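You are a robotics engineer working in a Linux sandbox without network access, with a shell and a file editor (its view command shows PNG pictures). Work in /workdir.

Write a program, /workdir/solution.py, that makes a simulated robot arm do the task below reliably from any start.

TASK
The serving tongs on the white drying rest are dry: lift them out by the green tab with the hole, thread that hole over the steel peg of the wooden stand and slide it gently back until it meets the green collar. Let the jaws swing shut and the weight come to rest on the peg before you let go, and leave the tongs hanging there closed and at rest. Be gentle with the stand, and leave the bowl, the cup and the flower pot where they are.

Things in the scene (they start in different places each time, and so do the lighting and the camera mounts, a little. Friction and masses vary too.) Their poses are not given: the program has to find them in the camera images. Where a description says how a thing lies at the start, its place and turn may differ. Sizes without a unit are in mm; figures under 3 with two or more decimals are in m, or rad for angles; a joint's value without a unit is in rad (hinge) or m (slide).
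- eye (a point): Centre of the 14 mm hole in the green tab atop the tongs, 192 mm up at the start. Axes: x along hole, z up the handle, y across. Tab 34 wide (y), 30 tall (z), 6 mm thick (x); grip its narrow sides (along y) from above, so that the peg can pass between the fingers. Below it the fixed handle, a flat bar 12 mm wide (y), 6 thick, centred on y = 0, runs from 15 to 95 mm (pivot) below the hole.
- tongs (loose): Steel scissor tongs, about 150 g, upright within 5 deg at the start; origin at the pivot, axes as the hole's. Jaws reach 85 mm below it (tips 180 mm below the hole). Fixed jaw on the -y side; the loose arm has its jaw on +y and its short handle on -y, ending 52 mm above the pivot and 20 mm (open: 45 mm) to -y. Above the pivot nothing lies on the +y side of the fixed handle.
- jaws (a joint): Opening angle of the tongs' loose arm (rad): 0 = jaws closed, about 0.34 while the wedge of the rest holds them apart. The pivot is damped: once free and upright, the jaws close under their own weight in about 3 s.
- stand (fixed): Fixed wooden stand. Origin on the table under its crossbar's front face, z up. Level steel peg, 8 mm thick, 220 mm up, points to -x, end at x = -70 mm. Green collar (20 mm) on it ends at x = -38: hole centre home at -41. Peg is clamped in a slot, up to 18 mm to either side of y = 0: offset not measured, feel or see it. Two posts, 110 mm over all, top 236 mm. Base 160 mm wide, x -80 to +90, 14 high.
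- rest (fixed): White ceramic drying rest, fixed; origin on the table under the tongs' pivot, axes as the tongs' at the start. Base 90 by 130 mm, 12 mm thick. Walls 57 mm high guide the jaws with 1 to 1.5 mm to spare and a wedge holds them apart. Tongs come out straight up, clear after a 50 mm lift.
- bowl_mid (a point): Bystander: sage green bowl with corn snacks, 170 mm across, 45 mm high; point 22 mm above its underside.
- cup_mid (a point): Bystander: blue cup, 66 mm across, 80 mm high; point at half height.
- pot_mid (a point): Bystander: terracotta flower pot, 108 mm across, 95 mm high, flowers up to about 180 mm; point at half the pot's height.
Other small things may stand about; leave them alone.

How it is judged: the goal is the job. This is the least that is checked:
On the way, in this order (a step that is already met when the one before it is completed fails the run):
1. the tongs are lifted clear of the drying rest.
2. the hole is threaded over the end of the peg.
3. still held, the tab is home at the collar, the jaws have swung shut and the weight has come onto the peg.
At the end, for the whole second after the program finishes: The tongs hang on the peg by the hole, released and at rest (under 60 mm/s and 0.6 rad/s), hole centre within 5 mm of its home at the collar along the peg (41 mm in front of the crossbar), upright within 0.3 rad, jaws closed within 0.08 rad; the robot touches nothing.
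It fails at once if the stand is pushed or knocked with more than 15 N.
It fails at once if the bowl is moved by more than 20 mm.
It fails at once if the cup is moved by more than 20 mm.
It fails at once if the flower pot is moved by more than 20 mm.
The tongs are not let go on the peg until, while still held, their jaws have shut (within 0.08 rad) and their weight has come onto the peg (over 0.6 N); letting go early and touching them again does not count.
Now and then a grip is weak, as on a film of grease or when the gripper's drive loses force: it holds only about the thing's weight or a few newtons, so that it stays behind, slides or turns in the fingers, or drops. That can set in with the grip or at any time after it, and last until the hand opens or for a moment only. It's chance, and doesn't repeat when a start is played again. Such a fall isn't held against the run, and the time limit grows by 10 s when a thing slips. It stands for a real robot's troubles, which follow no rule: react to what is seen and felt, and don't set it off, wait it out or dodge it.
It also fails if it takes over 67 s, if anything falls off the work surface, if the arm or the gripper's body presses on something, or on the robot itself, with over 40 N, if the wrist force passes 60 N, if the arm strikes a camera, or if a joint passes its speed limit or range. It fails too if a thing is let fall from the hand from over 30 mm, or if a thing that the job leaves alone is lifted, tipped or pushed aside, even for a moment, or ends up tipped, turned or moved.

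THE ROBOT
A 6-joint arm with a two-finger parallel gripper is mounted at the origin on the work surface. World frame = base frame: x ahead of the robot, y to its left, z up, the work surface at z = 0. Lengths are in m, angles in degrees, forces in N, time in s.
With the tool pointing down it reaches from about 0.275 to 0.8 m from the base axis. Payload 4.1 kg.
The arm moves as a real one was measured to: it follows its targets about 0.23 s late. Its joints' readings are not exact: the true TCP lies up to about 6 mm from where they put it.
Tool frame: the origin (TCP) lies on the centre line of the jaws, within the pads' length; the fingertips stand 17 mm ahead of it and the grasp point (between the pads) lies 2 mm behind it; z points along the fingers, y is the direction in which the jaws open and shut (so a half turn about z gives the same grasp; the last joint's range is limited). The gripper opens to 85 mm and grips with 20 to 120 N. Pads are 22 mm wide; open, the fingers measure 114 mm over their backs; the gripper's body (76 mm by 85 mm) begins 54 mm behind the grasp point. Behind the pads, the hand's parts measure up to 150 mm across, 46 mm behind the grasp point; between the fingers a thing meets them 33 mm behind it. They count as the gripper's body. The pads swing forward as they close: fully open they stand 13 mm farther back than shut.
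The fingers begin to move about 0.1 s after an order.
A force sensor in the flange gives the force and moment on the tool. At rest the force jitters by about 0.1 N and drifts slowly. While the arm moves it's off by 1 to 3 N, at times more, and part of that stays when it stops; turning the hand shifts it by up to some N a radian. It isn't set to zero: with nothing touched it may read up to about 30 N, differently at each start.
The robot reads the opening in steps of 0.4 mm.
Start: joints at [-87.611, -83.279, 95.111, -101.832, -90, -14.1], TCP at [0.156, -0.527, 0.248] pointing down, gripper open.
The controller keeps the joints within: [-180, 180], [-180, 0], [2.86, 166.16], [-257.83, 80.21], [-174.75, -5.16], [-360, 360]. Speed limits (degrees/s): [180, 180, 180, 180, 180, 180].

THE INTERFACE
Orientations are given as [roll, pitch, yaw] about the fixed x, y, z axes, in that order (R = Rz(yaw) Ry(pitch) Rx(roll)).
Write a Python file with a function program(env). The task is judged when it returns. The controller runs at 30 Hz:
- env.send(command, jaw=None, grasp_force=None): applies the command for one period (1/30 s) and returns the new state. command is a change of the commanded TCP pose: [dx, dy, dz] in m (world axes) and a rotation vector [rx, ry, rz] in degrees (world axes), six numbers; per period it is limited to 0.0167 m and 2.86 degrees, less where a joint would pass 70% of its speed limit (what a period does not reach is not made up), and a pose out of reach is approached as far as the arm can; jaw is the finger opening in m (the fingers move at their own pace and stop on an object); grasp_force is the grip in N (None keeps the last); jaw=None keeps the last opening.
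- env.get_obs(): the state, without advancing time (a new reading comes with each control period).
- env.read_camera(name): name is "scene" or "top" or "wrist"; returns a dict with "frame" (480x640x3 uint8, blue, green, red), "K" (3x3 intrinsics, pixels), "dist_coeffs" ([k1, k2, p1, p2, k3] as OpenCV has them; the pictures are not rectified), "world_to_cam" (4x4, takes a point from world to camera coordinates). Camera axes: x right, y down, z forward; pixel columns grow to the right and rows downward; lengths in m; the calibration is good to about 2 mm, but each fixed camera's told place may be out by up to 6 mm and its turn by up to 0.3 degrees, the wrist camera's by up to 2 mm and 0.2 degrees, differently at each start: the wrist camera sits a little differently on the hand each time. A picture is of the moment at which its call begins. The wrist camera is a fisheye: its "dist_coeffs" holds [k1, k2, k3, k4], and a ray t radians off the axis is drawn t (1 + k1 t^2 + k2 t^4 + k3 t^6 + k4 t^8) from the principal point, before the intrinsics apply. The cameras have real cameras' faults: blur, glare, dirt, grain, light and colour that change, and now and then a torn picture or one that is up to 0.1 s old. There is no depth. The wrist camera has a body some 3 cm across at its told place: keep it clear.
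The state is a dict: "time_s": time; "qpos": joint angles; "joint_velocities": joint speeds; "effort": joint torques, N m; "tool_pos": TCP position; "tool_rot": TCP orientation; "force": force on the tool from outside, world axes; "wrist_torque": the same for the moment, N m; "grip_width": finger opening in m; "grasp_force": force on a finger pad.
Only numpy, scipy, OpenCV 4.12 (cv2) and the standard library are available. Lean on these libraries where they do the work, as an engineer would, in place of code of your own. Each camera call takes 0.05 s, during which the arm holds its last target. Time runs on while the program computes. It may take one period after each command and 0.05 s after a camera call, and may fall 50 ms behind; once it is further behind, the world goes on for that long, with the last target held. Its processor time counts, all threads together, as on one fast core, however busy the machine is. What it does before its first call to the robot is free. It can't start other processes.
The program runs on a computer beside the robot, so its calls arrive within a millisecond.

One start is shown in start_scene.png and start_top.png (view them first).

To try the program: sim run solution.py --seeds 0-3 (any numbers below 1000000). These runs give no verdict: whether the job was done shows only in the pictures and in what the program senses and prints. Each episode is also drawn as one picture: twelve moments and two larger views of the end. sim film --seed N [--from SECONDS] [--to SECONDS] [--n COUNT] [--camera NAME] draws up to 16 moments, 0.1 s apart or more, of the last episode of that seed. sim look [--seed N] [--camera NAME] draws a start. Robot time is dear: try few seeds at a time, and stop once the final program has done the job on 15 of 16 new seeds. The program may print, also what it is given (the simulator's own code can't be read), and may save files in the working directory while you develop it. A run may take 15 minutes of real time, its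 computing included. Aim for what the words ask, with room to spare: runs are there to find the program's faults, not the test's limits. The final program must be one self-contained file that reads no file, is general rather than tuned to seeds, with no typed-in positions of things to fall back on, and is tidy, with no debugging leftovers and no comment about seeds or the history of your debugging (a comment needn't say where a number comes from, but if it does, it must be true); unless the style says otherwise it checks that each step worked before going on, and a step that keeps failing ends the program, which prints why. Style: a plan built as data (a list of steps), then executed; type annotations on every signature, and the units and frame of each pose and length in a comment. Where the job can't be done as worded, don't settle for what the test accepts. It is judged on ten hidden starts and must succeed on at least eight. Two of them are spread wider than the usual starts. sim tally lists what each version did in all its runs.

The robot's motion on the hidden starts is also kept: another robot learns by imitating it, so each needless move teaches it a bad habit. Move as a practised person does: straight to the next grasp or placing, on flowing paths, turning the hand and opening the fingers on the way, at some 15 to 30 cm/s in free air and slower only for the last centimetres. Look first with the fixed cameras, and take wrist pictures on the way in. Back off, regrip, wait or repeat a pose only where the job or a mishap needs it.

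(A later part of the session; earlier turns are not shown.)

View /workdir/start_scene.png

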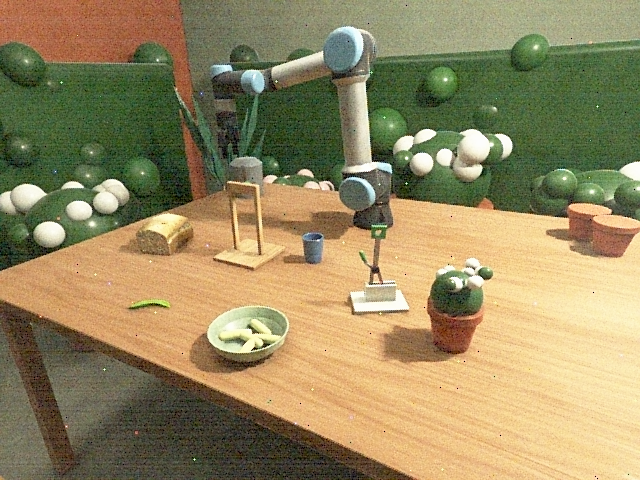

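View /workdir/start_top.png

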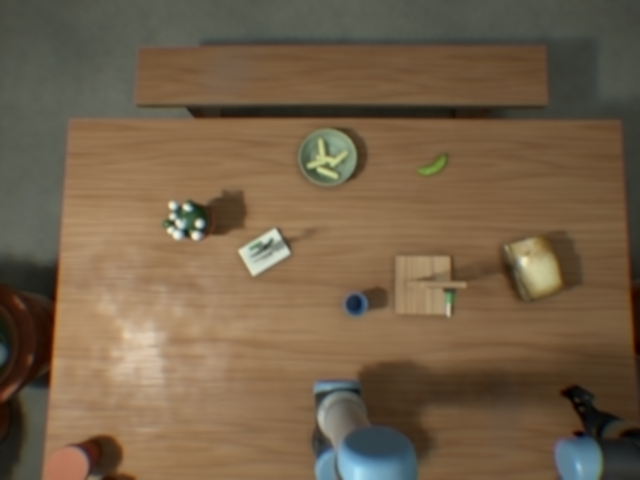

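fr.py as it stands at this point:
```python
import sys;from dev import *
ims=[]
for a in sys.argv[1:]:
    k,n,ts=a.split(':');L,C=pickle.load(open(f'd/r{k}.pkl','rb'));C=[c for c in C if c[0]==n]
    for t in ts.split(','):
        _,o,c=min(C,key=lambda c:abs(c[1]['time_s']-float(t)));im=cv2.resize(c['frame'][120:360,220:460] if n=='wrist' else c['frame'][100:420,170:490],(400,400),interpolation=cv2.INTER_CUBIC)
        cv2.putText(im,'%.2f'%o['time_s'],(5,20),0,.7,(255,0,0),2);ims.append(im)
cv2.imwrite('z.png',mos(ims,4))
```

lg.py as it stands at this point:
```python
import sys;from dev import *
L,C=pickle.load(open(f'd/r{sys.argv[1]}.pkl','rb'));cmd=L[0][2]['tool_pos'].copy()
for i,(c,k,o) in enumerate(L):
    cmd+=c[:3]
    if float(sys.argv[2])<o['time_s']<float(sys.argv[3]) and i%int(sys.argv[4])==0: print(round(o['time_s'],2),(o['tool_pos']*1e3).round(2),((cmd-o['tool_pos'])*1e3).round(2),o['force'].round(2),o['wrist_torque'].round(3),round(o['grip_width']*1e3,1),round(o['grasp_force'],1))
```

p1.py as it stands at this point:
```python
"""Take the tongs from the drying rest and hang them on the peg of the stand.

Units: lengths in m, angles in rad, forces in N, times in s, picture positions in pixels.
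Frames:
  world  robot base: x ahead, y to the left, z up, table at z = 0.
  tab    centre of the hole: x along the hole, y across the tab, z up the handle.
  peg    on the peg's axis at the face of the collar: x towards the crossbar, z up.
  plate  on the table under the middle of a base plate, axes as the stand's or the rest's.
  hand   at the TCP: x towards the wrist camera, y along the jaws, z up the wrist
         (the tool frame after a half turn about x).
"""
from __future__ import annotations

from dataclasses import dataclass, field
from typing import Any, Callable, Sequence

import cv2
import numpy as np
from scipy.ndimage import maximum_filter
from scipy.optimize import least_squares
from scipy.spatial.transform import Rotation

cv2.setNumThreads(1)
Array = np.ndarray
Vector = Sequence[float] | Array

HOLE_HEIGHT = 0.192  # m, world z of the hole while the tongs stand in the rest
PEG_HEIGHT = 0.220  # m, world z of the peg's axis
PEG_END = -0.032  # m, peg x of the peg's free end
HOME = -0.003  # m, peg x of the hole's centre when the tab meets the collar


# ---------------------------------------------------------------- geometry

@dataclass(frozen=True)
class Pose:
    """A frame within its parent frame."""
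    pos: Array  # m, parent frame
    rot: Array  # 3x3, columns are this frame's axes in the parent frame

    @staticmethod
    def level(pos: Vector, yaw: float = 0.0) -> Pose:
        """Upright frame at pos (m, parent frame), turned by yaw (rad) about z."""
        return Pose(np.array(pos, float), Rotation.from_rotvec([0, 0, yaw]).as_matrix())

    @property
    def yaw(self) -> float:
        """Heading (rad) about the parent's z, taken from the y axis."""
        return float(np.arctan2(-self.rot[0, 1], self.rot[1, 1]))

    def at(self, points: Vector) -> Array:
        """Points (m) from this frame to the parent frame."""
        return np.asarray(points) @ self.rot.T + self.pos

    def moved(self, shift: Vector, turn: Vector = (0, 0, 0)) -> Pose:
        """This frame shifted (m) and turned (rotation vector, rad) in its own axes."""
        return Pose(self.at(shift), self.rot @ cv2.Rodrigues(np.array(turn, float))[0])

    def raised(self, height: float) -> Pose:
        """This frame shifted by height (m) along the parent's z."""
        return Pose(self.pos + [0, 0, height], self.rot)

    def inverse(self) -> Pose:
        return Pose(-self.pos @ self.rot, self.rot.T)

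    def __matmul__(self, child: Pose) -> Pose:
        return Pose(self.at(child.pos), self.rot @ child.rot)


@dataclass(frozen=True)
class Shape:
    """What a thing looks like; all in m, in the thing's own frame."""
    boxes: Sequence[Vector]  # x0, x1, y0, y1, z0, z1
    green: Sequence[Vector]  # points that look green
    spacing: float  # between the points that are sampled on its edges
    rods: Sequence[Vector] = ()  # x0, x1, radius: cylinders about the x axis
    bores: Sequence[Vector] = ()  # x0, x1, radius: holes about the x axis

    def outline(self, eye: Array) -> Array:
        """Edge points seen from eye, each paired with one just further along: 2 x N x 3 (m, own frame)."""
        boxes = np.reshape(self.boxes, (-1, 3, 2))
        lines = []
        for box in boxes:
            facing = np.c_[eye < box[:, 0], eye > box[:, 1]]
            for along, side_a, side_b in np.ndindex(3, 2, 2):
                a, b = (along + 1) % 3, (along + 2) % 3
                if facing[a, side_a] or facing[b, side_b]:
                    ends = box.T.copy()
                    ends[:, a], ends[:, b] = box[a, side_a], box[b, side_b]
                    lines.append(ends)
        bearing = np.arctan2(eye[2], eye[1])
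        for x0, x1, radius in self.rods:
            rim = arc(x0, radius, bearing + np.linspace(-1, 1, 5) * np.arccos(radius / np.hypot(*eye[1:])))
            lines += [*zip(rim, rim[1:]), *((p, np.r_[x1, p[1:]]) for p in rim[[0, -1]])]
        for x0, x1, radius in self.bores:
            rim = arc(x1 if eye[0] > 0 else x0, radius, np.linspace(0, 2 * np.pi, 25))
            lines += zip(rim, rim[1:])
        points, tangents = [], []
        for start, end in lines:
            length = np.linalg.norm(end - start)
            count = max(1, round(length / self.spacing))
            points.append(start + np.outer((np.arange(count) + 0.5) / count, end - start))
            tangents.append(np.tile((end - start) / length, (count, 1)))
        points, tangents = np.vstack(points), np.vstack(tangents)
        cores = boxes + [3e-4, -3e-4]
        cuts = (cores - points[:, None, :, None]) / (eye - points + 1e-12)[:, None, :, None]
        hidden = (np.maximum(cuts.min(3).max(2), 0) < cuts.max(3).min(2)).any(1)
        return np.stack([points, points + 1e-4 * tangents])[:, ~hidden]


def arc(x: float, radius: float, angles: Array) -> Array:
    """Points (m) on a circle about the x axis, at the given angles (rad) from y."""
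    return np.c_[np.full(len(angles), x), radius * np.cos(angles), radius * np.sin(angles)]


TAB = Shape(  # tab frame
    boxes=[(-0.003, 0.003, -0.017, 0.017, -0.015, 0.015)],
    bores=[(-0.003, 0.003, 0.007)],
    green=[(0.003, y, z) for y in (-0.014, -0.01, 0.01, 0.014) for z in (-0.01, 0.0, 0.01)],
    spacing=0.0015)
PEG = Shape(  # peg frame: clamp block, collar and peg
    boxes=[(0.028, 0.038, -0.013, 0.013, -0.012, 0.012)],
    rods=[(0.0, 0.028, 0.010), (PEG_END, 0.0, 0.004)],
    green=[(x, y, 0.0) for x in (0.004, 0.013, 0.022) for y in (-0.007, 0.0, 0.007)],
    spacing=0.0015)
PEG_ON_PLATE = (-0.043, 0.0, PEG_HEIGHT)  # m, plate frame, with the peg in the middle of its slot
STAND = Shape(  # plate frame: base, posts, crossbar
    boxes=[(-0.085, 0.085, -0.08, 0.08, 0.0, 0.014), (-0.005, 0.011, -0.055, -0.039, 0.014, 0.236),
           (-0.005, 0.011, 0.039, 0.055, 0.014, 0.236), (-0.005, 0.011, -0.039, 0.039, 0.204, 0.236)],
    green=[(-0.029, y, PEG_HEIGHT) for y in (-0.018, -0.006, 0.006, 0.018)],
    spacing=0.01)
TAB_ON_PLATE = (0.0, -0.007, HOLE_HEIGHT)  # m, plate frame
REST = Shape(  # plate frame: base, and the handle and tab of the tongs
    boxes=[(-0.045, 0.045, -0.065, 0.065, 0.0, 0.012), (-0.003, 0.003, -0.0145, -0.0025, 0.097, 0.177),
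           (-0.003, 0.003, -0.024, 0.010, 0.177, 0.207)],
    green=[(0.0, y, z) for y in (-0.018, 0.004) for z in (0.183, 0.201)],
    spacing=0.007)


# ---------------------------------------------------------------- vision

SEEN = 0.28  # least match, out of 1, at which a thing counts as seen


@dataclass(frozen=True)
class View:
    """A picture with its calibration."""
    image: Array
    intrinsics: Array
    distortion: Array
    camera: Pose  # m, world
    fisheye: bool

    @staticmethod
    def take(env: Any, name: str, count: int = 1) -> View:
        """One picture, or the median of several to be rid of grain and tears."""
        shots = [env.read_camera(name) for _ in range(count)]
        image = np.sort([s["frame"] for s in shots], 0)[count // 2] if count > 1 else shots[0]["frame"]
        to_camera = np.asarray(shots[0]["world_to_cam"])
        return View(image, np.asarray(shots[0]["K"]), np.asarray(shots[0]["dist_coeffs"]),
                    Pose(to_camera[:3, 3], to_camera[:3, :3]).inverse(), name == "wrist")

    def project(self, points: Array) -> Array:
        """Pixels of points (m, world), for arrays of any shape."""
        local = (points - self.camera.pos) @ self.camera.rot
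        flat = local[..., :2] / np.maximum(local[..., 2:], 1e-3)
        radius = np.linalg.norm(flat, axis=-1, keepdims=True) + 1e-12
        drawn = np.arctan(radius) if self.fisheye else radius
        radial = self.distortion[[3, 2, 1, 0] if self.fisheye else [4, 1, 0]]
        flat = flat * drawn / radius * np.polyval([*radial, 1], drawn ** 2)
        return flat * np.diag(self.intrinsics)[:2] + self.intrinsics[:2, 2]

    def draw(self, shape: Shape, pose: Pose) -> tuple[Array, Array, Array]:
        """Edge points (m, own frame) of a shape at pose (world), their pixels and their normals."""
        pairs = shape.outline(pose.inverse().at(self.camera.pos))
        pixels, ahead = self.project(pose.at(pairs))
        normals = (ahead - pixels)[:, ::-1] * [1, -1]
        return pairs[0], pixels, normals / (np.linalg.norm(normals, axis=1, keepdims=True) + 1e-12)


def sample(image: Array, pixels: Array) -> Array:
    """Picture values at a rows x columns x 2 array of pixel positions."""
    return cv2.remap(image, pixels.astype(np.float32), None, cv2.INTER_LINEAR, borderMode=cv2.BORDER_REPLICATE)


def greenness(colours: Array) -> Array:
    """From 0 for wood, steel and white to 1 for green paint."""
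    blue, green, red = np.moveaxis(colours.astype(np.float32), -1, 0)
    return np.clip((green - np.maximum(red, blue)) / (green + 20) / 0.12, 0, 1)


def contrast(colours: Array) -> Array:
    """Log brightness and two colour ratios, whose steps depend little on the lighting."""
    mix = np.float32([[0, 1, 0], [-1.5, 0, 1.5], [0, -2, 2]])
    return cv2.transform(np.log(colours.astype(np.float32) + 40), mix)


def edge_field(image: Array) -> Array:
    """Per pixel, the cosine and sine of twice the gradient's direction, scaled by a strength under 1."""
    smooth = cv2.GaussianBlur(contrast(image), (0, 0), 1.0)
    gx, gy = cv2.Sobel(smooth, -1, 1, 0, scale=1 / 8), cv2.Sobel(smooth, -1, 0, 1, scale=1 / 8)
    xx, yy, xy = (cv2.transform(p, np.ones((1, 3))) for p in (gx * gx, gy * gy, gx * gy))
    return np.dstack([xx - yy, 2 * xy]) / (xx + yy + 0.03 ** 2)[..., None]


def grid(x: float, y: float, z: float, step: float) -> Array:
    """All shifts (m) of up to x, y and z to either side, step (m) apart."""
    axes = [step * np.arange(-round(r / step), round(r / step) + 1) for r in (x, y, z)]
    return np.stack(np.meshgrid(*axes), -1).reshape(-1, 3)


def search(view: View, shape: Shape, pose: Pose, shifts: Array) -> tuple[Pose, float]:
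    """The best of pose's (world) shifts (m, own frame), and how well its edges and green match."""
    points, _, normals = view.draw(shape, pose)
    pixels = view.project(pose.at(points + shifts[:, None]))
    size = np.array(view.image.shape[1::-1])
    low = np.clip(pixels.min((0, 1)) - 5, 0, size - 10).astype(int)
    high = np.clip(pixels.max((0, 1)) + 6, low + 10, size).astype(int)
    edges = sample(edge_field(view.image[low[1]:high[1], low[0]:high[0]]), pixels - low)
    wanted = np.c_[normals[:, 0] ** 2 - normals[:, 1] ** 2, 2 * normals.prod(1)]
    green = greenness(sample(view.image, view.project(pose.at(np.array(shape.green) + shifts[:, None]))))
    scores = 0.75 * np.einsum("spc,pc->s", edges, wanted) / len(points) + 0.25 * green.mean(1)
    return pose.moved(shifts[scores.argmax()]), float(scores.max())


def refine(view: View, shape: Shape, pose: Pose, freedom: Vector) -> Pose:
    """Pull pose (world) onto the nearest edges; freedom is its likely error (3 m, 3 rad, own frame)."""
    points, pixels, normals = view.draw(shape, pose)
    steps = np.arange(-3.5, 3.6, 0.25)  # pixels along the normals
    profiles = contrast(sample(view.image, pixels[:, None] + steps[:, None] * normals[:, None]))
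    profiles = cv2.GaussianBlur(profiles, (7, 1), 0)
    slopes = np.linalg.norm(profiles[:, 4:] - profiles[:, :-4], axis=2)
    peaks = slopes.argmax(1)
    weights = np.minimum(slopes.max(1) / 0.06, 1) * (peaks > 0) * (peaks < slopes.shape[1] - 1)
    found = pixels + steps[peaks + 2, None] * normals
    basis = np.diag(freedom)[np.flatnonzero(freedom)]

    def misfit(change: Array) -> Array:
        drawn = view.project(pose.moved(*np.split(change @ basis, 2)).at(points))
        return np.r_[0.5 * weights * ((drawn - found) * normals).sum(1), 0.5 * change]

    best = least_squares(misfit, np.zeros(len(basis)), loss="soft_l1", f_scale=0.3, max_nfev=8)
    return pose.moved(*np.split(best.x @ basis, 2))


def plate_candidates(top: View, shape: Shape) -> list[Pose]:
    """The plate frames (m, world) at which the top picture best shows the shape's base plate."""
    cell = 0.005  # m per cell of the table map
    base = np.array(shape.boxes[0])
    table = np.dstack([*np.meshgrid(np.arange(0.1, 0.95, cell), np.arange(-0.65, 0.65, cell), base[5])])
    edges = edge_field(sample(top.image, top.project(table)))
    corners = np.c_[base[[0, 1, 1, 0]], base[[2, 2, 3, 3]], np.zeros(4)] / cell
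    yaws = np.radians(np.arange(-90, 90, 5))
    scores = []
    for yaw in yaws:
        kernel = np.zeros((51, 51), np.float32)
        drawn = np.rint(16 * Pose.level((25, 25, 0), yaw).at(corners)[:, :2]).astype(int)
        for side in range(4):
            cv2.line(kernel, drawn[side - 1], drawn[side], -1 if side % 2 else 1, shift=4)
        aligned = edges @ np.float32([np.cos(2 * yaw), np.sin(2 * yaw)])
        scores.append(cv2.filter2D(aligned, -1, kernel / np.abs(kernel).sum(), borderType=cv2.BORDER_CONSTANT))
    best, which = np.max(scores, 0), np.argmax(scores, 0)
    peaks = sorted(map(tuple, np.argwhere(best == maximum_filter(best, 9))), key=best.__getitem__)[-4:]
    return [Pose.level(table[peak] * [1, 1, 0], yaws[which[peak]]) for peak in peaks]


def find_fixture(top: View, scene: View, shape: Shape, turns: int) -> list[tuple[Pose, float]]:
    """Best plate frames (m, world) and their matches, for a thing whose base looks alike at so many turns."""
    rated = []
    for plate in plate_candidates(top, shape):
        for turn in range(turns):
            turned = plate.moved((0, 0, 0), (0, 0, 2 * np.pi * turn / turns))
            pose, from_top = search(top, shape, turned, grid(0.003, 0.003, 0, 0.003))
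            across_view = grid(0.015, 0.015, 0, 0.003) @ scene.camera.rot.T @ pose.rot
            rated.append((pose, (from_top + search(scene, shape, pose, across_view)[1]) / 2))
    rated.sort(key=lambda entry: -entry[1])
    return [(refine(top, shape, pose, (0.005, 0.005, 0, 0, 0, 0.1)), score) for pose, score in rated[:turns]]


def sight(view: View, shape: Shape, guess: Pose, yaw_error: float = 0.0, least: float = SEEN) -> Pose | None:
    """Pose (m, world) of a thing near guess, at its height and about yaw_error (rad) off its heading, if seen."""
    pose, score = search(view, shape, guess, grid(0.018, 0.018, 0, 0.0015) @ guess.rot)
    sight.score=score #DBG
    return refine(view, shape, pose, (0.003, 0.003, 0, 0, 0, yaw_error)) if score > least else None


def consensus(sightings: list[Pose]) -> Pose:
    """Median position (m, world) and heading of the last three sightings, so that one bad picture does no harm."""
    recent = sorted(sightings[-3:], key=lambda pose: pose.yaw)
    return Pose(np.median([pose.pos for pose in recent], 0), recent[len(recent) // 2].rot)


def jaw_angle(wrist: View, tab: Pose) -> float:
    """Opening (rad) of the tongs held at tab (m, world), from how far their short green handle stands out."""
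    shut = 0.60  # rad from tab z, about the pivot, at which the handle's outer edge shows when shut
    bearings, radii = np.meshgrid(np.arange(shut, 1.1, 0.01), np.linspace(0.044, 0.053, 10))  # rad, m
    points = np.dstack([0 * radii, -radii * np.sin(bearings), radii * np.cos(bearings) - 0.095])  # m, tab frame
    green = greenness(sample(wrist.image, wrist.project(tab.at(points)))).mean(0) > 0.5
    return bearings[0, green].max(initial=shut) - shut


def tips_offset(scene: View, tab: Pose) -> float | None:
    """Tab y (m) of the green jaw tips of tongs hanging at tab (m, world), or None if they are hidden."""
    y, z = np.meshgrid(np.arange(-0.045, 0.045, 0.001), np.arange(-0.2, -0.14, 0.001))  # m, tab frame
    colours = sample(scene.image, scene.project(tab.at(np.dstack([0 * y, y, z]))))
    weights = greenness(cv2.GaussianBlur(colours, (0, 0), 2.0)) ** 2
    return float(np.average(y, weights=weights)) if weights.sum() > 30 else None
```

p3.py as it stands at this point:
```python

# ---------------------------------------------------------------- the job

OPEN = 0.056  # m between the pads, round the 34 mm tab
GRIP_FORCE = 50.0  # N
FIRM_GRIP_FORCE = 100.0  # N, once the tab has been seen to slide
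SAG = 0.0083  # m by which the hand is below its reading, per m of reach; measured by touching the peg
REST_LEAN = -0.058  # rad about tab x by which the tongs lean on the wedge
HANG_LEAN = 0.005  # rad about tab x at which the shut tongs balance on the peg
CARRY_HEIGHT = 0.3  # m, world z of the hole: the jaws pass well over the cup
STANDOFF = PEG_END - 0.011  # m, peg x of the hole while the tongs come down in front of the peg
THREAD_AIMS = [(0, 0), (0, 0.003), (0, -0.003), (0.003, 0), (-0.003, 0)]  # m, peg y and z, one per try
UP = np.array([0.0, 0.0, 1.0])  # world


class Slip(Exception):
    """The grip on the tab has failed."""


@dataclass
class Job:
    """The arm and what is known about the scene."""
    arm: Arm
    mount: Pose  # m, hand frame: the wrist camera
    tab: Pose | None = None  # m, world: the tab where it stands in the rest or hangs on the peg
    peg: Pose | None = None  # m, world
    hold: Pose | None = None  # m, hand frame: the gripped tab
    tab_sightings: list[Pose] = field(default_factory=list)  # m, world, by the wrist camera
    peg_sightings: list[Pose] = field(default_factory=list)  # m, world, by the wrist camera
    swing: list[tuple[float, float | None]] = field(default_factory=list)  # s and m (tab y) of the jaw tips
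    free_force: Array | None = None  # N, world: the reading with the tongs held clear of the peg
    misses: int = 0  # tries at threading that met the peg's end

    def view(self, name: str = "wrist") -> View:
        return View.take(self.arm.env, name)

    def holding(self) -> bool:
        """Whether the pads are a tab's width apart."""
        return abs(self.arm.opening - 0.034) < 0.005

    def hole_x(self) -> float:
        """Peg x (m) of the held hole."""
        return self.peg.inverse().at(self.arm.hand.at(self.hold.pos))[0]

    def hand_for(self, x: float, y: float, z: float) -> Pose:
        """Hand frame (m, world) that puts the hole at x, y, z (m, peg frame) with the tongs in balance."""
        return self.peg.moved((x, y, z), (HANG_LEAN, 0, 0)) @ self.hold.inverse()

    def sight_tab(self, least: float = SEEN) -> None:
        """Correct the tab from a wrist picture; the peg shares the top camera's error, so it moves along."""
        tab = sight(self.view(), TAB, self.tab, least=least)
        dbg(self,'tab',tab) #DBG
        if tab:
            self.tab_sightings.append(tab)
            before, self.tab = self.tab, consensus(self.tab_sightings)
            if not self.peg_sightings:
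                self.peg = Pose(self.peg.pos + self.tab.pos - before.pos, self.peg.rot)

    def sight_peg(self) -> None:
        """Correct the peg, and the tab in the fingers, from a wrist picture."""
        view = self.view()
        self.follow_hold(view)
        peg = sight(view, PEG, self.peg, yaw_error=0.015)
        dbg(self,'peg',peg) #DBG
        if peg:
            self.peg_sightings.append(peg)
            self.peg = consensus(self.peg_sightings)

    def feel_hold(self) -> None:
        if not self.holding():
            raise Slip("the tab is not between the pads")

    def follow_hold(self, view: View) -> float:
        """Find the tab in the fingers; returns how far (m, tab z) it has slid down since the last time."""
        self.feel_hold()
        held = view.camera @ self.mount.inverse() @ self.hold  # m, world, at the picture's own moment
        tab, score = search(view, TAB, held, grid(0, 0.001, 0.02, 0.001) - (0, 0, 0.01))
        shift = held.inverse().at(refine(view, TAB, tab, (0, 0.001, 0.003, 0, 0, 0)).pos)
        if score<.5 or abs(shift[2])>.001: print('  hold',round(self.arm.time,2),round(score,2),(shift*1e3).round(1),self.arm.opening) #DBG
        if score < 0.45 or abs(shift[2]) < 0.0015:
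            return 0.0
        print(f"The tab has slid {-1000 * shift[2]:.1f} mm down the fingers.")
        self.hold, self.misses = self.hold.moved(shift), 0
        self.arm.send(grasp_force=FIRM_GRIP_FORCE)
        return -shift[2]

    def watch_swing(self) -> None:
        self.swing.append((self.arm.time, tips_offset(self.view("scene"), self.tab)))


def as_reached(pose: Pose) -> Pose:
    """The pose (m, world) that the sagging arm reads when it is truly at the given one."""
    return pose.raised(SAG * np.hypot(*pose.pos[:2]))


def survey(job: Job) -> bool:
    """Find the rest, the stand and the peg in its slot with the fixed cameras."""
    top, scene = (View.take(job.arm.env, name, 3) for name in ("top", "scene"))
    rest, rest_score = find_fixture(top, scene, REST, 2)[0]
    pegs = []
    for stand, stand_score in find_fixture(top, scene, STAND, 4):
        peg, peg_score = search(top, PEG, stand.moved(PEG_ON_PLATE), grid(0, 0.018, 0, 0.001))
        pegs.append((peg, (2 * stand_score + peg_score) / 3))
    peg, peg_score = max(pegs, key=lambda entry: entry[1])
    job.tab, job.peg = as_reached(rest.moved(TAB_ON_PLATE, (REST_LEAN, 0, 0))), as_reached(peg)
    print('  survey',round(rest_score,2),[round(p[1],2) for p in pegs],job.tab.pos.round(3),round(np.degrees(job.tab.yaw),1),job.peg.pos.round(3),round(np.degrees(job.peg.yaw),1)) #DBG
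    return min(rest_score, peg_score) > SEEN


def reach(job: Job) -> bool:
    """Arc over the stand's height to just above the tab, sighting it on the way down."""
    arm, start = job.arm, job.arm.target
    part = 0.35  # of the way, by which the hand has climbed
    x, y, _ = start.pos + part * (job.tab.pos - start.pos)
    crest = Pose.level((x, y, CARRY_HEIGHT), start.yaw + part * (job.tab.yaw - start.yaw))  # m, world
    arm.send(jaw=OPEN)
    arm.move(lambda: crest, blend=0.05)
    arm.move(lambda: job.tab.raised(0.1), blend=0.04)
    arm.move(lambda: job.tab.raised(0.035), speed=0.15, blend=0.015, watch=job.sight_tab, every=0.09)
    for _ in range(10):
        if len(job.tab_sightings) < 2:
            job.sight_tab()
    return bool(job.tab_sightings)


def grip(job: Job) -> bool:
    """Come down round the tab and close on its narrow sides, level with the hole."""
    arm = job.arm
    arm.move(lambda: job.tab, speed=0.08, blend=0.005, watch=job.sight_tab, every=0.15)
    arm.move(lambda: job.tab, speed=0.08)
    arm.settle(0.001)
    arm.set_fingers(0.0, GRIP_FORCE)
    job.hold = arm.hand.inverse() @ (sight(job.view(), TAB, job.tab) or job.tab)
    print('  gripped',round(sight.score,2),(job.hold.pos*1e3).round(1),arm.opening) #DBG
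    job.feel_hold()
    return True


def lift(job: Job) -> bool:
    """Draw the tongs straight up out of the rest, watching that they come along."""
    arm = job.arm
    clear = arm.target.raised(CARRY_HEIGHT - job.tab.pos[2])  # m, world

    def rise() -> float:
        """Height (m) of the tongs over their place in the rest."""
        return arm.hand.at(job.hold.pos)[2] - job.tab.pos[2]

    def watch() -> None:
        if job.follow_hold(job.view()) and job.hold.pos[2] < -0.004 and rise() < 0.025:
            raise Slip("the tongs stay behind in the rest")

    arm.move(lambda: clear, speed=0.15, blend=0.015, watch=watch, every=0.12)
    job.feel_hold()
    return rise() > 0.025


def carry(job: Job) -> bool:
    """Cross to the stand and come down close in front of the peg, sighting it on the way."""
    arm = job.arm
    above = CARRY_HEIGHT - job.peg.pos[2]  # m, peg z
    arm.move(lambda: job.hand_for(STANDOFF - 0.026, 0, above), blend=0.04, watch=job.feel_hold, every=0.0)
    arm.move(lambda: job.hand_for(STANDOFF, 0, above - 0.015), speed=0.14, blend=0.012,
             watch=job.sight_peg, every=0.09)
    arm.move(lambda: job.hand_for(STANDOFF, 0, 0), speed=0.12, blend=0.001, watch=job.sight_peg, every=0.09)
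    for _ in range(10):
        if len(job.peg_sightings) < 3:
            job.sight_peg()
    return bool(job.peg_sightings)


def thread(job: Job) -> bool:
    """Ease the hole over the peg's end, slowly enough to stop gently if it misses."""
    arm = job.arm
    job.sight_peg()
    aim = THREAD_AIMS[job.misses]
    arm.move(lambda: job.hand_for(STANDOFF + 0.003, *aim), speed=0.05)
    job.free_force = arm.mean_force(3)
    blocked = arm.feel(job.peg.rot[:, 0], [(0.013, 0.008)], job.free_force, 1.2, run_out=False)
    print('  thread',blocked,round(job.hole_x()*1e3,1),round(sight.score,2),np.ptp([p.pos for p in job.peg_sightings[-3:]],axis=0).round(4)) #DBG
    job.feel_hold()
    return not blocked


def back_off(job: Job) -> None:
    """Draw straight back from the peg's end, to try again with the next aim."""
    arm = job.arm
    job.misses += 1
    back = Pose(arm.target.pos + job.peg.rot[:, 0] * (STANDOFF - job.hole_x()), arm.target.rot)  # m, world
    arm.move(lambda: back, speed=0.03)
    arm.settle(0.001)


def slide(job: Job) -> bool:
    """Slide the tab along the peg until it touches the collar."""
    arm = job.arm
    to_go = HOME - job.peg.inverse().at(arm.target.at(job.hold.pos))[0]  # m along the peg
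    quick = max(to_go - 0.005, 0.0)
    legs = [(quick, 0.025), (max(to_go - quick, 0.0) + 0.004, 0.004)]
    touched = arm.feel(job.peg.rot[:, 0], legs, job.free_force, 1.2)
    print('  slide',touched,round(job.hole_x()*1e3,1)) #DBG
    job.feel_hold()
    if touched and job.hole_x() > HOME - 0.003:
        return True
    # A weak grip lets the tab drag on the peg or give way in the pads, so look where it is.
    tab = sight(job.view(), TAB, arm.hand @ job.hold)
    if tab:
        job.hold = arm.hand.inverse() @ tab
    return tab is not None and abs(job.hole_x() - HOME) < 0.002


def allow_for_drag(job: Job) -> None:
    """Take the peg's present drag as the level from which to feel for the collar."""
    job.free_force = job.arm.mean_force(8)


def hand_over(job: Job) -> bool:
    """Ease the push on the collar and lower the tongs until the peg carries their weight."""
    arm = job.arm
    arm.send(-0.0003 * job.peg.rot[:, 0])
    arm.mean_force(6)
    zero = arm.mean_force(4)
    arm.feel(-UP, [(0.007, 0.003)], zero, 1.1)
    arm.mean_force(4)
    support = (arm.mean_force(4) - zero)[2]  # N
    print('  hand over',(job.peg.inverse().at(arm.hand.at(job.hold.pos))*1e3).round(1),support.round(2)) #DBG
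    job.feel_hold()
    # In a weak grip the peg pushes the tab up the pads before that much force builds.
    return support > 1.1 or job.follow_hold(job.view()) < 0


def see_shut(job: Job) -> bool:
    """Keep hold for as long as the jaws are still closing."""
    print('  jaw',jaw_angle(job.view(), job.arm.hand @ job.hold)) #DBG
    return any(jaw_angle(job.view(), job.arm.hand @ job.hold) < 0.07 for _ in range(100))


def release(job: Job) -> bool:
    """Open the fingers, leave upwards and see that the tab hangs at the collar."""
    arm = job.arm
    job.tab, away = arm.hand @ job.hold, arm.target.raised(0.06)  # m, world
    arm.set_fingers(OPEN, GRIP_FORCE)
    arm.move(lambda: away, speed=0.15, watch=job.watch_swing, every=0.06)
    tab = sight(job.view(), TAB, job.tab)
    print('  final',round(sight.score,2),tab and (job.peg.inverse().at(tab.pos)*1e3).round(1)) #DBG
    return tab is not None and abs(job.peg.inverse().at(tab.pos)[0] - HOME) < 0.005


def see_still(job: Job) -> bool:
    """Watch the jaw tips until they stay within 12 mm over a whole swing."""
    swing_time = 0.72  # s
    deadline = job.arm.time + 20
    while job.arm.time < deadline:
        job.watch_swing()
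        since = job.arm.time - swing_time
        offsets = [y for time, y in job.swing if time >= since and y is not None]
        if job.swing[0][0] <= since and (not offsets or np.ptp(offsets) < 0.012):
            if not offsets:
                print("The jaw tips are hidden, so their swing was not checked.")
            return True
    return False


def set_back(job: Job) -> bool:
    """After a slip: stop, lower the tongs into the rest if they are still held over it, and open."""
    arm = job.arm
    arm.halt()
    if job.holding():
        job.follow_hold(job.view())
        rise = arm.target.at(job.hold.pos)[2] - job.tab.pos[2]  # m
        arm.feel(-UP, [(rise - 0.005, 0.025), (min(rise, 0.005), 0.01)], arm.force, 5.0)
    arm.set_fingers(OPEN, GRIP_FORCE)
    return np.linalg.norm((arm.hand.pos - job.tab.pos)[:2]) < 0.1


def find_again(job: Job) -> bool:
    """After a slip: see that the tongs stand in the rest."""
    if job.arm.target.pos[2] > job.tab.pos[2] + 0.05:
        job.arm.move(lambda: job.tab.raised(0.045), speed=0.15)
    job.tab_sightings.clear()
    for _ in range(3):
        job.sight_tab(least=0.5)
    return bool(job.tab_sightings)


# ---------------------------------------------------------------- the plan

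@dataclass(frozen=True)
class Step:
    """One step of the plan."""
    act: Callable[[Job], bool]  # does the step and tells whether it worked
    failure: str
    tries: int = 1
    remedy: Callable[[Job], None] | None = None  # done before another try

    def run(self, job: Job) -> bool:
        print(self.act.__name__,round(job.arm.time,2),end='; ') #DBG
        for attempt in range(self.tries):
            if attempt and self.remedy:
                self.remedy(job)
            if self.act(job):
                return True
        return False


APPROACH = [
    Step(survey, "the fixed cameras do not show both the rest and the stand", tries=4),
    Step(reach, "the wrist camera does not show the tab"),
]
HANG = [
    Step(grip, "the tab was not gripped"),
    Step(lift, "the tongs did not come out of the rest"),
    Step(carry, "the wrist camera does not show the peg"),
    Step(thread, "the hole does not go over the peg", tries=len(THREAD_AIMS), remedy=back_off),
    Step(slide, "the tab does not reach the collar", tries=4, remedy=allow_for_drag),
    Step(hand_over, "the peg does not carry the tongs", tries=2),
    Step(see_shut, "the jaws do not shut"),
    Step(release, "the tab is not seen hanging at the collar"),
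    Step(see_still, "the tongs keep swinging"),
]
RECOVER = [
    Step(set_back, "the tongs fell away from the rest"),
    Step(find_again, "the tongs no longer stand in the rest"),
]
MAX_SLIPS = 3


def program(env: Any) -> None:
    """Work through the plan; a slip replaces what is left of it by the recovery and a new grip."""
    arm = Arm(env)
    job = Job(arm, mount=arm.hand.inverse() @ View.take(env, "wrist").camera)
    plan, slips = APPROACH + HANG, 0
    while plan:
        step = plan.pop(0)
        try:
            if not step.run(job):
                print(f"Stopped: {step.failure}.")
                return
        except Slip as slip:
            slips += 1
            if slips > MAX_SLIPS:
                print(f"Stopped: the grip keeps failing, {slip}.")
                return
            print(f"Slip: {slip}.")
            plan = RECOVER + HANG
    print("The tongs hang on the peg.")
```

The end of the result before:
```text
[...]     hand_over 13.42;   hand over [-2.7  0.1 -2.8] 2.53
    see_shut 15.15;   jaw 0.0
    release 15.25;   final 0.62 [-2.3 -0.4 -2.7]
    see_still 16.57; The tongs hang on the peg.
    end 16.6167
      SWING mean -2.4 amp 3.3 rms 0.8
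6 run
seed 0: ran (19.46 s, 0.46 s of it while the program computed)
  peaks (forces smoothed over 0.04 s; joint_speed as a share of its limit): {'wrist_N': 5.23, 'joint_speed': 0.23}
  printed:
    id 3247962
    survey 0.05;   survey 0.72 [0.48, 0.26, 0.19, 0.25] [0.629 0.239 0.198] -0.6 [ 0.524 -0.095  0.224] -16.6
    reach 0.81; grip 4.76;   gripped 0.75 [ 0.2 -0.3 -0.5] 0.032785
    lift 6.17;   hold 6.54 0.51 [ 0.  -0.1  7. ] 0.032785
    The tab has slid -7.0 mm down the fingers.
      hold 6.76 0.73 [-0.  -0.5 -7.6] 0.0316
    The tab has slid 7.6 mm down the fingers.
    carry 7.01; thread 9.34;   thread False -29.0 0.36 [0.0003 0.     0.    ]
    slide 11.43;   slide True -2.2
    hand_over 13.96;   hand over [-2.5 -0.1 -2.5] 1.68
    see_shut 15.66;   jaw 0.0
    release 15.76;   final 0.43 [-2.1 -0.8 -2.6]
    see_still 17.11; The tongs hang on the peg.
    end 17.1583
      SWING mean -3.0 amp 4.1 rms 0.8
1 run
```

```bash
cd /workdir; python3 fr.py 3247962:wrist:6.12,6.3,6.49,6.7 196622:wrist:5.55,5.74,5.92,6.9 2144567:wrist:5.95,6.32,9.9,16.2; python3 lg.py 196622 5.5 7.1 2
```

View /workdir/z.png

```text
5.53 [490.17 149.76 196.6 ] [-0.08  0.04 -0.24] [ 6.71 -1.19  8.85] [ 0.102  0.109 -0.107] 32.8 49.7
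5.64 [490.17 149.78 196.58] [-0.09  0.02  4.64] [ 7.08 -0.5   8.14] [ 0.253 -0.028 -0.106] 32.8 49.9
5.71 [490.05 149.81 196.83] [ 0.04 -0.01 10.61] [ 6.75 -1.02  2.53] [ 0.268 -0.067 -0.094] 33.6 25.8
5.83 [489.99 149.83 201.36] [ 0.1  -0.03 22.85] [7.4  0.05 4.36] [ 0.332 -0.1   -0.092] 33.6 9.9
5.89 [490.   149.83 205.85] [ 0.09 -0.03 28.36] [ 6.58 -0.14  3.29] [ 0.326 -0.09  -0.086] 33.6 8.6
6.01 [490.27 149.83 219.35] [-0.19 -0.04 19.86] [ 7.28 -0.41  5.51] [ 0.221 -0.043 -0.094] 33.6 4.9
6.08 [490.42 149.83 226.6 ] [-0.23 -0.01  2.68] [6.93 0.47 5.63] [ 0.603 -0.195 -0.107] 32.0 0.8
6.14 [490.5  149.85 230.39] [-0.32 -0.03 -1.11] [ 7.05 -1.15  6.1 ] [ 0.168 -0.026 -0.102] 21.3 0.0
6.21 [490.34 149.83 230.83] [-0.16 -0.01 -1.55] [ 6.8  -0.99  5.43] [ 0.174 -0.028 -0.088] 10.3 0.0
6.28 [490.23 149.82 230.43] [-0.05  0.   -1.15] [ 6.85 -0.9   4.92] [ 0.178 -0.023 -0.107] 0.8 0.0
6.34 [490.19 149.82 230.03] [-0.01 -0.   -0.76] [ 7.1  -0.16  5.37] [ 0.182 -0.018 -0.094] 0.0 0.0
6.41 [490.17 149.83 229.74] [ 0.01 -0.01 -0.47] [ 6.95 -0.63  5.54] [ 0.176 -0.028 -0.107] 3.6 0.0
6.47 [490.15 149.82 229.55] [ 0.03 -0.   -0.27] [ 7.1  -0.71  5.53] [ 0.177 -0.026 -0.1  ] 13.4 0.0
6.54 [490.17 149.83 229.47] [ 0.01 -0.01 -0.19] [ 7.05 -0.81  5.34] [ 0.183 -0.014 -0.098] 23.3 0.0
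6.61 [490.15 149.81 229.35] [ 0.03  0.   -0.08] [ 7.02 -0.89  5.5 ] [ 0.188 -0.009 -0.099] 33.2 0.0
6.67 [490.16 149.82 229.34] [ 0.03 -0.   -0.06] [ 6.95 -0.73  5.39] [ 0.178 -0.016 -0.106] 43.1 0.0
6.74 [490.17 149.81 229.31] [ 0.01  0.01 -0.04] [ 7.06 -0.84  5.46] [ 0.18  -0.029 -0.112] 53.3 0.0
6.81 [490.18 149.82 229.32] [ 0.01 -0.   -0.05] [ 6.83 -0.96  5.23] [ 0.168 -0.027 -0.107] 56.1 0.0
6.88 [490.17 149.81 229.29] [ 0.01  0.01 -0.01] [ 7.03 -1.01  5.39] [ 0.17  -0.009 -0.107] 56.1 0.0
7.09 [490.19 149.81 229.24] [-0.04  0.01 -7.49] [ 6.93 -0.82  5.68] [ 0.17  -0.015 -0.105] 56.1 0.0
```

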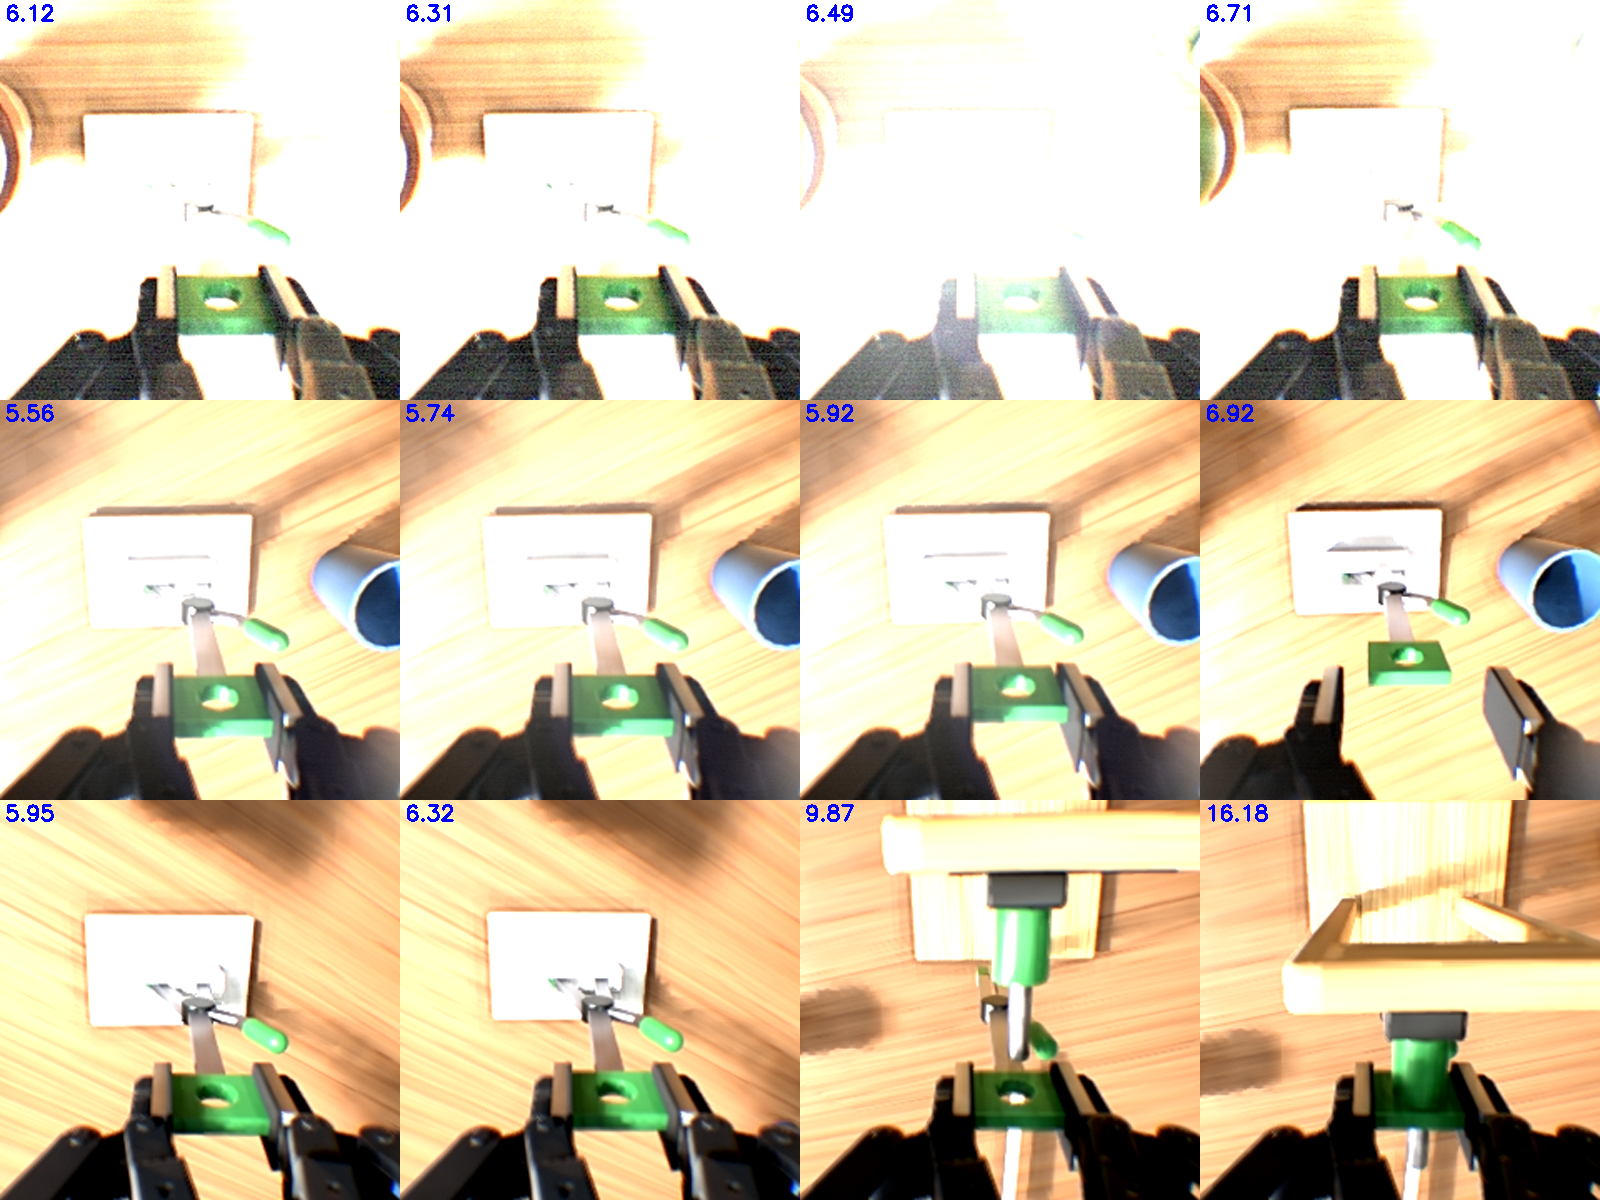

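```bash
cd /workdir; python3 - <<'E'
def rep(s,a,b):
    assert s.count(a)==1,(a,s.count(a)); return s.replace(a,b)
s=open('p1.py').read()
a=s.index("def sight(");b=s.index("def jaw_angle")
s=s[:a]+'''def sight(view: View, shape: Shape, guess: Pose, yaw_error: float = 0.0) -> Sighting:
    """Look for a thing near guess (m, world), at its height and about yaw_error (rad) off its heading."""
    pose, score = search(view, shape, guess, grid(0.018, 0.018, 0, 0.0015) @ guess.rot)
    return refine(view, shape, pose, (0.003, 0.003, 0, 0, 0, yaw_error)), score


def consensus(sightings: list[Sighting]) -> Pose:
    """Median pose (m, world) of the last three clear sightings, so that a flare or a tear does no harm."""
    best = max(score for _, score in sightings)
    recent = sorted([pose for pose, score in sightings if score > 0.8 * best][-3:], key=lambda pose: pose.yaw)
    return Pose(np.median([pose.pos for pose in recent], 0), recent[len(recent) // 2].rot)


'''+s[b:]
s=s.replace("tuple[Pose, float]","Sighting")
s=rep(s,"counts as seen\n","counts as seen\nCLEARLY_SEEN = 0.6\nSighting = tuple[Pose, float]  # a pose (m, world) and how well the picture matches it\n")
open('p1.py','w').write(s)
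s=open('p2.py').read()
s=rep(s,"    def send(",'''    @property
    def squeeze(self) -> float:
        """Force on a pad (N)."""
        return self.env.get_obs()["grasp_force"]

    def send(''')
open('p2.py','w').write(s)
s=open('p3.py').read()
s=rep(s,"HANG_LEAN = 0.005","HANG_LEAN = -0.011")
s=s.replace("sightings: list[Pose]","sightings: list[Sighting]")
s=rep(s,'''        tab = sight(self.view(), TAB, self.tab, least=least)
        dbg(self,'tab',tab) #DBG
        if tab:
            self.tab_sightings.append(tab)''','''        tab, score = sight(self.view(), TAB, self.tab)
        if least>SEEN: print('  refind',round(score,2)) #DBG
        if score > least:
            self.tab_sightings.append((tab, score))''')
s=rep(s,'''        peg = sight(view, PEG, self.peg, yaw_error=0.015)
        dbg(self,'peg',peg) #DBG
        if peg:
            self.peg_sightings.append(peg)''','''        peg, score = sight(view, PEG, self.peg, yaw_error=0.015)
        if score > SEEN:
            self.peg_sightings.append((peg, score))''')
s=rep(s,"def follow_hold(self, view: View)","def follow_hold(self, view: View, least: float = CLEARLY_SEEN)")
s=rep(s,"score < 0.45 or","score < least or")
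s=rep(s,"job.follow_hold(job.view()) < 0","job.follow_hold(job.view(), least=SEEN) < 0")
s=rep(s,'''    job.hold = arm.hand.inverse() @ (sight(job.view(), TAB, job.tab) or job.tab)
    print('  gripped',round(sight.score,2),''','''    tab, score = sight(job.view(), TAB, job.tab)
    job.hold = arm.hand.inverse() @ (tab if score > CLEARLY_SEEN else job.tab)
    print('  gripped',[round(x,2) for _,x in job.tab_sightings],round(score,2),''')
s=rep(s,"round(sight.score,2),np.ptp([p.pos for p in job.peg_sightings[-3:]],axis=0).round(4)","[round(x,2) for _,x in job.peg_sightings]")
s=rep(s,'''        if job.follow_hold(job.view()) and job.hold.pos[2] < -0.004 and rise() < 0.025:
            raise Slip("the tongs stay behind in the rest")''','''        job.follow_hold(job.view())
        if rise() < 0.025 and (job.hold.pos[2] < -0.004 or arm.squeeze < GRIP_FORCE / 3):
            raise Slip("the grip is too weak to lift the tongs")''')
s=rep(s,'''    tab = sight(job.view(), TAB, arm.hand @ job.hold)
    if tab:
        job.hold = arm.hand.inverse() @ tab
    return tab is not None and''','''    tab, score = sight(job.view(), TAB, arm.hand @ job.hold)
    if score > SEEN:
        job.hold = arm.hand.inverse() @ tab
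    return score > SEEN and''')
s=rep(s,'''    tab = sight(job.view(), TAB, job.tab)
    print('  final',round(sight.score,2),tab and''','''    tab, score = sight(job.view(), TAB, job.tab)
    print('  final',round(score,2),tab and''')
s=rep(s,"return tab is not None and abs(job.peg","return score > SEEN and abs(job.peg")
open('p3.py','w').write(s)
E
cat p1.py p2.py p3.py rec.py > run.py; sim run run.py --seeds 20-31 | grep -v drawn | sed 's/  */ /g; s/peaks.*limit)//'
```

```text
seed 20: ran (17.7 s, 0.43 s of it while the program computed)
 : {'wrist_N': 4.91, 'joint_speed': 0.24}
 printed:
 id 6685503
 survey 0.05; survey 0.65 [0.47, 0.27, 0.22, 0.13] [ 0.496 -0.247 0.197] 17.9 [0.546 0.188 0.225] 0.1
 reach 0.78; grip 3.03; gripped [0.51, 0.51, 0.81, 0.86, 0.82] 0.83 [-0.1 -0.2 -0.4] 0.032785
 lift 4.52; carry 5.17; thread 7.92; thread False -29.1 [0.55, 0.55, 0.65, 0.62, 0.61, 0.71, 0.71, 0.71]
 slide 9.97; slide True -3.2
 hand_over 12.23; hand over [-3.5 -0. -2.5] 2.1
 see_shut 13.93; jaw 0.0
 release 14.03; final 0.64 [-2.9 -0.2 -2.5]
 see_still 15.35; The tongs hang on the peg.
 end 15.4
 SWING mean -0.7 amp 0.1 rms 0.2
seed 21: ran (19.68 s, 0.45 s of it while the program computed)
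 : {'wrist_N': 5.02, 'joint_speed': 0.27}
 printed:
 id 4088564
 survey 0.05; survey 0.46 [0.41, 0.24, 0.13, 0.11] [0.49 0.297 0.197] -7.3 [ 0.553 -0.184 0.225] -14.2
 reach 0.8; grip 4.62; gripped [0.53, 0.63, 0.67, 0.79, 0.86] 0.72 [-0.3 0.1 -0.4] 0.032785
 lift 6.1; carry 6.75; thread 9.63; thread False -29.0 [0.57, 0.56, 0.58, 0.66, 0.76, 0.75, 0.74, 0.74]
 slide 11.68; slide True -2.3
 hand_over 14.18; hand over [-2.7 0. -2.6] 2.61
 see_shut 15.92; jaw 0.0
 release 16.02; final 0.6 [-2.7 -0.4 -2.7]
 see_still 17.33; The tongs hang on the peg.
 end 17.3833
 SWING mean -0.3 amp 0.7 rms 0.2
seed 22: ran (18.46 s, 0.54 s of it while the program computed)
 : {'wrist_N': 4.24, 'joint_speed': 0.19}
 printed:
 id 2494269
 survey 0.05; survey 0.67 [0.48, 0.31, 0.15, 0.14] [ 0.505 -0.301 0.197] 13.6 [0.589 0.27 0.225] 5.2
 reach 0.78; grip 2.92; gripped [0.29, 0.53, 0.65, 0.82, 0.85] 0.78 [ 0.4 0.3 -0.5] 0.032785
 lift 4.41; carry 5.06; thread 8.24; thread False -29.0 [0.58, 0.61, 0.66, 0.71, 0.77, 0.78, 0.8]
 slide 10.32; slide True -2.2
 hand_over 12.82; hand over [-2.6 0. -2.8] 2.42
 see_shut 14.62; jaw 0.0
 release 14.72; final 0.64 [-2. -0.6 -2.7]
 see_still 16.04; The jaw tips are hidden, so their swing was not checked.
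 The tongs hang on the peg.
 end 16.0917
 SWING mean 2.1 amp 3.5 rms 1.5
seed 23: stopped at 5.46 s: the force at the wrist passed 60 N (5.46 s, 0.46 s of it while the program computed)
 : {'wrist_N': 60.72, 'joint_speed': 0.22}
 printed:
 id 8050792
 survey 0.05; survey 0.71 [0.48, 0.27, 0.16, 0.13] [0.669 0.253 0.198] 4.2 [ 0.521 -0.248 0.225] -13.2
 reach 0.81; grip 4.79; 
seed 24: ran (18.72 s, 0.57 s of it while the program computed)
 : {'wrist_N': 4.77, 'joint_speed': 0.19}
 printed:
 id 909952
 survey 0.05; survey 0.7 [0.47, 0.21, 0.23, 0.18] [ 0.553 -0.225 0.197] -1.0 [0.465 0.271 0.224] -0.2
 reach 0.79; grip 3.36; gripped [0.29, 0.63, 0.79, 0.87] 0.8 [ 0.3 1.8 -0.5] 0.032785
 lift 4.71; carry 5.36; thread 8.44; thread False -29.0 [0.31, 0.33, 0.38, 0.44, 0.43, 0.43, 0.44]
 slide 10.54; slide True -1.6
 hand_over 13.21; hand over [-1.9 -0.1 -2.4] 1.74
 see_shut 14.88; jaw 0.0
 release 14.97; final 0.56 [-1.5 -0.5 -2.4]
 see_still 16.29; The tongs hang on the peg.
 end 16.3417
 SWING mean -4.7 amp 1.3 rms 1.1
seed 25: ran (19.67 s, 0.56 s of it while the program computed)
 : {'wrist_N': 4.71, 'joint_speed': 0.24}
 printed:
 id 750232
 survey 0.05; survey 0.62 [0.49, 0.37, 0.22, 0.19] [0.548 0.214 0.197] 27.1 [ 0.356 -0.338 0.224] -4.8
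 reach 0.91; grip 4.56; gripped [0.54, 0.56, 0.74, 0.82, 0.78] 0.78 [-0.5 0.9 -0.5] 0.032785
 lift 6.04; carry 6.69; hold 9.11 0.68 [ 0. 0.3 -1.1] 0.032785
 thread 9.89; thread False -29.0 [0.73, 0.71, 0.68, 0.65, 0.66, 0.75, 0.8]
 slide 11.94; slide True -3.3
 hand_over 14.18; hand over [-3.7 -0. -2.5] 2.55
 see_shut 15.91; jaw 0.0
 release 16.01; final 0.57 [-3.3 0.4 -2.5]
 see_still 17.32; The jaw tips are hidden, so their swing was not checked.
 The tongs hang on the peg.
 end 17.375
 SWING mean 0.0 amp 0.0 rms 0.0
seed 26: ran (5.86 s, 0.42 s of it while the program computed)
 : {'wrist_N': 0.94, 'joint_speed': 0.23}
 printed:
 id 3353000
 survey 0.05; survey 0.6 [0.44, 0.23, 0.21, 0.16] [0.541 0.1 0.197] -17.0 [ 0.544 -0.132 0.225] 7.8
 reach 0.78; Stopped: the wrist camera does not show the tab.
 end 4.5583
seed 27: ran (17.02 s, 0.54 s of it while the program computed)
 : {'wrist_N': 5.32, 'joint_speed': 0.2}
 printed:
 id 1690021
 survey 0.05; survey 0.56 [0.41, 0.25, 0.15, 0.15] [ 0.529 -0.103 0.196] -23.9 [0.634 0.146 0.225] -5.8
 reach 0.82; grip 3.51; gripped [0.68, 0.75, 0.79, 0.86, 0.86] 0.83 [ 0.1 -1. -0.5] 0.032785
 lift 4.99; carry 5.64; thread 7.67; thread False -29.1 [0.51, 0.48, 0.51, 0.67, 0.73, 0.74, 0.76]
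 slide 9.72; slide True -2.0
 hand_over 12.29; hand over [-2.4 0. -0.2] 1.72
 see_shut 13.19; jaw 0.0
 release 13.29; final 0.56 [-1.1 -0.3 -0.2]
 see_still 14.61; The tongs hang on the peg.
 end 14.6583
 SWING mean -0.1 amp 0.0 rms 0.0
seed 28: ran (18.18 s, 0.58 s of it while the program computed)
 : {'wrist_N': 5.65, 'joint_speed': 0.21}
 printed:
 id 5609282
 survey 0.05; survey 0.58 [0.46, 0.23, 0.18, 0.12] [0.607 0.09 0.197] -1.1 [ 0.654 -0.085 0.225] -15.6
 reach 0.88; grip 4.27; gripped [0.59, 0.58, 0.63, 0.72, 0.81] 0.61 [-0.2 1.7 -0.4] 0.032785
 lift 5.75; carry 6.4; hold 7.37 0.5 [ 0. 0.1 -0.3] 0.032785
 thread 8.18; thread False -29.0 [0.63, 0.58, 0.55, 0.69, 0.76, 0.77, 0.76, 0.76]
 slide 10.23; slide True -2.6
 hand_over 12.67; hand over [-2.9 0. -2.5] 2.16
 see_shut 14.37; jaw 0.0
 release 14.47; final 0.53 [-2.6 -0.9 -2.5]
 see_still 15.78; The tongs hang on the peg.
 end 15.8333
 SWING mean 0.4 amp 0.5 rms 0.3
seed 29: ran (18.51 s, 0.42 s of it while the program computed)
 : {'wrist_N': 4.56, 'joint_speed': 0.26}
 printed:
 id 4500333
 survey 0.05; survey 0.67 [0.42, 0.22, 0.24, 0.22] [0.523 0.216 0.197] -20.6 [ 0.484 -0.066 0.224] -7.0
 reach 0.78; grip 4.39; gripped [0.63, 0.66, 0.72, 0.77, 0.72] 0.62 [-0.5 -0.3 -0.4] 0.032785
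 lift 5.88; carry 6.53; hold 8.14 0.55 [0. 0.4 1.3] 0.032785
 thread 8.62; thread False -29.0 [0.56, 0.62, 0.68, 0.68, 0.68, 0.7, 0.67]
 slide 10.71; slide True -3.1
 hand_over 13.01; hand over [-3.4 -0. -2.6] 2.27
 see_shut 14.74; jaw 0.0
 release 14.84; final 0.58 [-3.3 -0.2 -2.6]
 see_still 16.16; The jaw tips are hidden, so their swing was not checked.
 The tongs hang on the peg.
 end 16.2083
 SWING mean 0.0 amp 0.0 rms 0.0
seed 30: ran (19.39 s, 0.44 s of it while the program computed)
 : {'wrist_N': 4.75, 'joint_speed': 0.29}
 printed:
 id 1561825
 survey 0.05; survey 0.62 [0.48, 0.27, 0.25, 0.17] [0.542 0.219 0.197] -23.8 [ 0.438 -0.256 0.224] 4.5
 reach 0.79; grip 4.44; gripped [0.78, 0.78, 0.82, 0.8, 0.75] 0.67 [-0.6 -0.3 -0.4] 0.032785
 lift 5.92; carry 6.58; thread 9.44; thread False -29.0 [0.75, 0.7, 0.65, 0.67, 0.68, 0.71, 0.7]
 slide 11.53; slide True -2.8
 hand_over 13.89; hand over [-3.1 -0. -2.6] 2.25
 see_shut 15.62; jaw 0.10000000000000009
 release 15.72; final 0.6 [-3.1 0.2 -2.6]
 see_still 17.04; The jaw tips are hidden, so their swing was not checked.
 The tongs hang on the peg.
 end 17.0917
 SWING mean 0.0 amp 0.5 rms 0.4
seed 31: ran (18.22 s, 0.3 s of it while the program computed)
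 : {'wrist_N': 4.58, 'joint_speed': 0.17}
 printed:
 id 6417318
 survey 0.05; survey 0.68 [0.44, 0.25, 0.13, 0.12] [ 0.632 -0.255 0.198] -36.3 [0.519 0.186 0.225] -1.0
 reach 0.65; grip 3.27; gripped [0.6, 0.73, 0.81, 0.71, 0.71] 0.71 [-0.2 -1.2 -0.6] 0.032785
 lift 4.75; carry 5.4; thread 8.13; thread False -29.0 [0.66, 0.62, 0.56, 0.43, 0.48, 0.55, 0.64]
 slide 10.22; slide True -2.7
 hand_over 12.62; hand over [-3. -0. -2.9] 2.63
 see_shut 14.45; jaw 0.0
 release 14.55; final 0.42 [-2.7 -0.7 -2.9]
 see_still 15.87; The tongs hang on the peg.
 end 15.9167
 SWING mean -2.0 amp 2.1 rms 0.5
12 run
```

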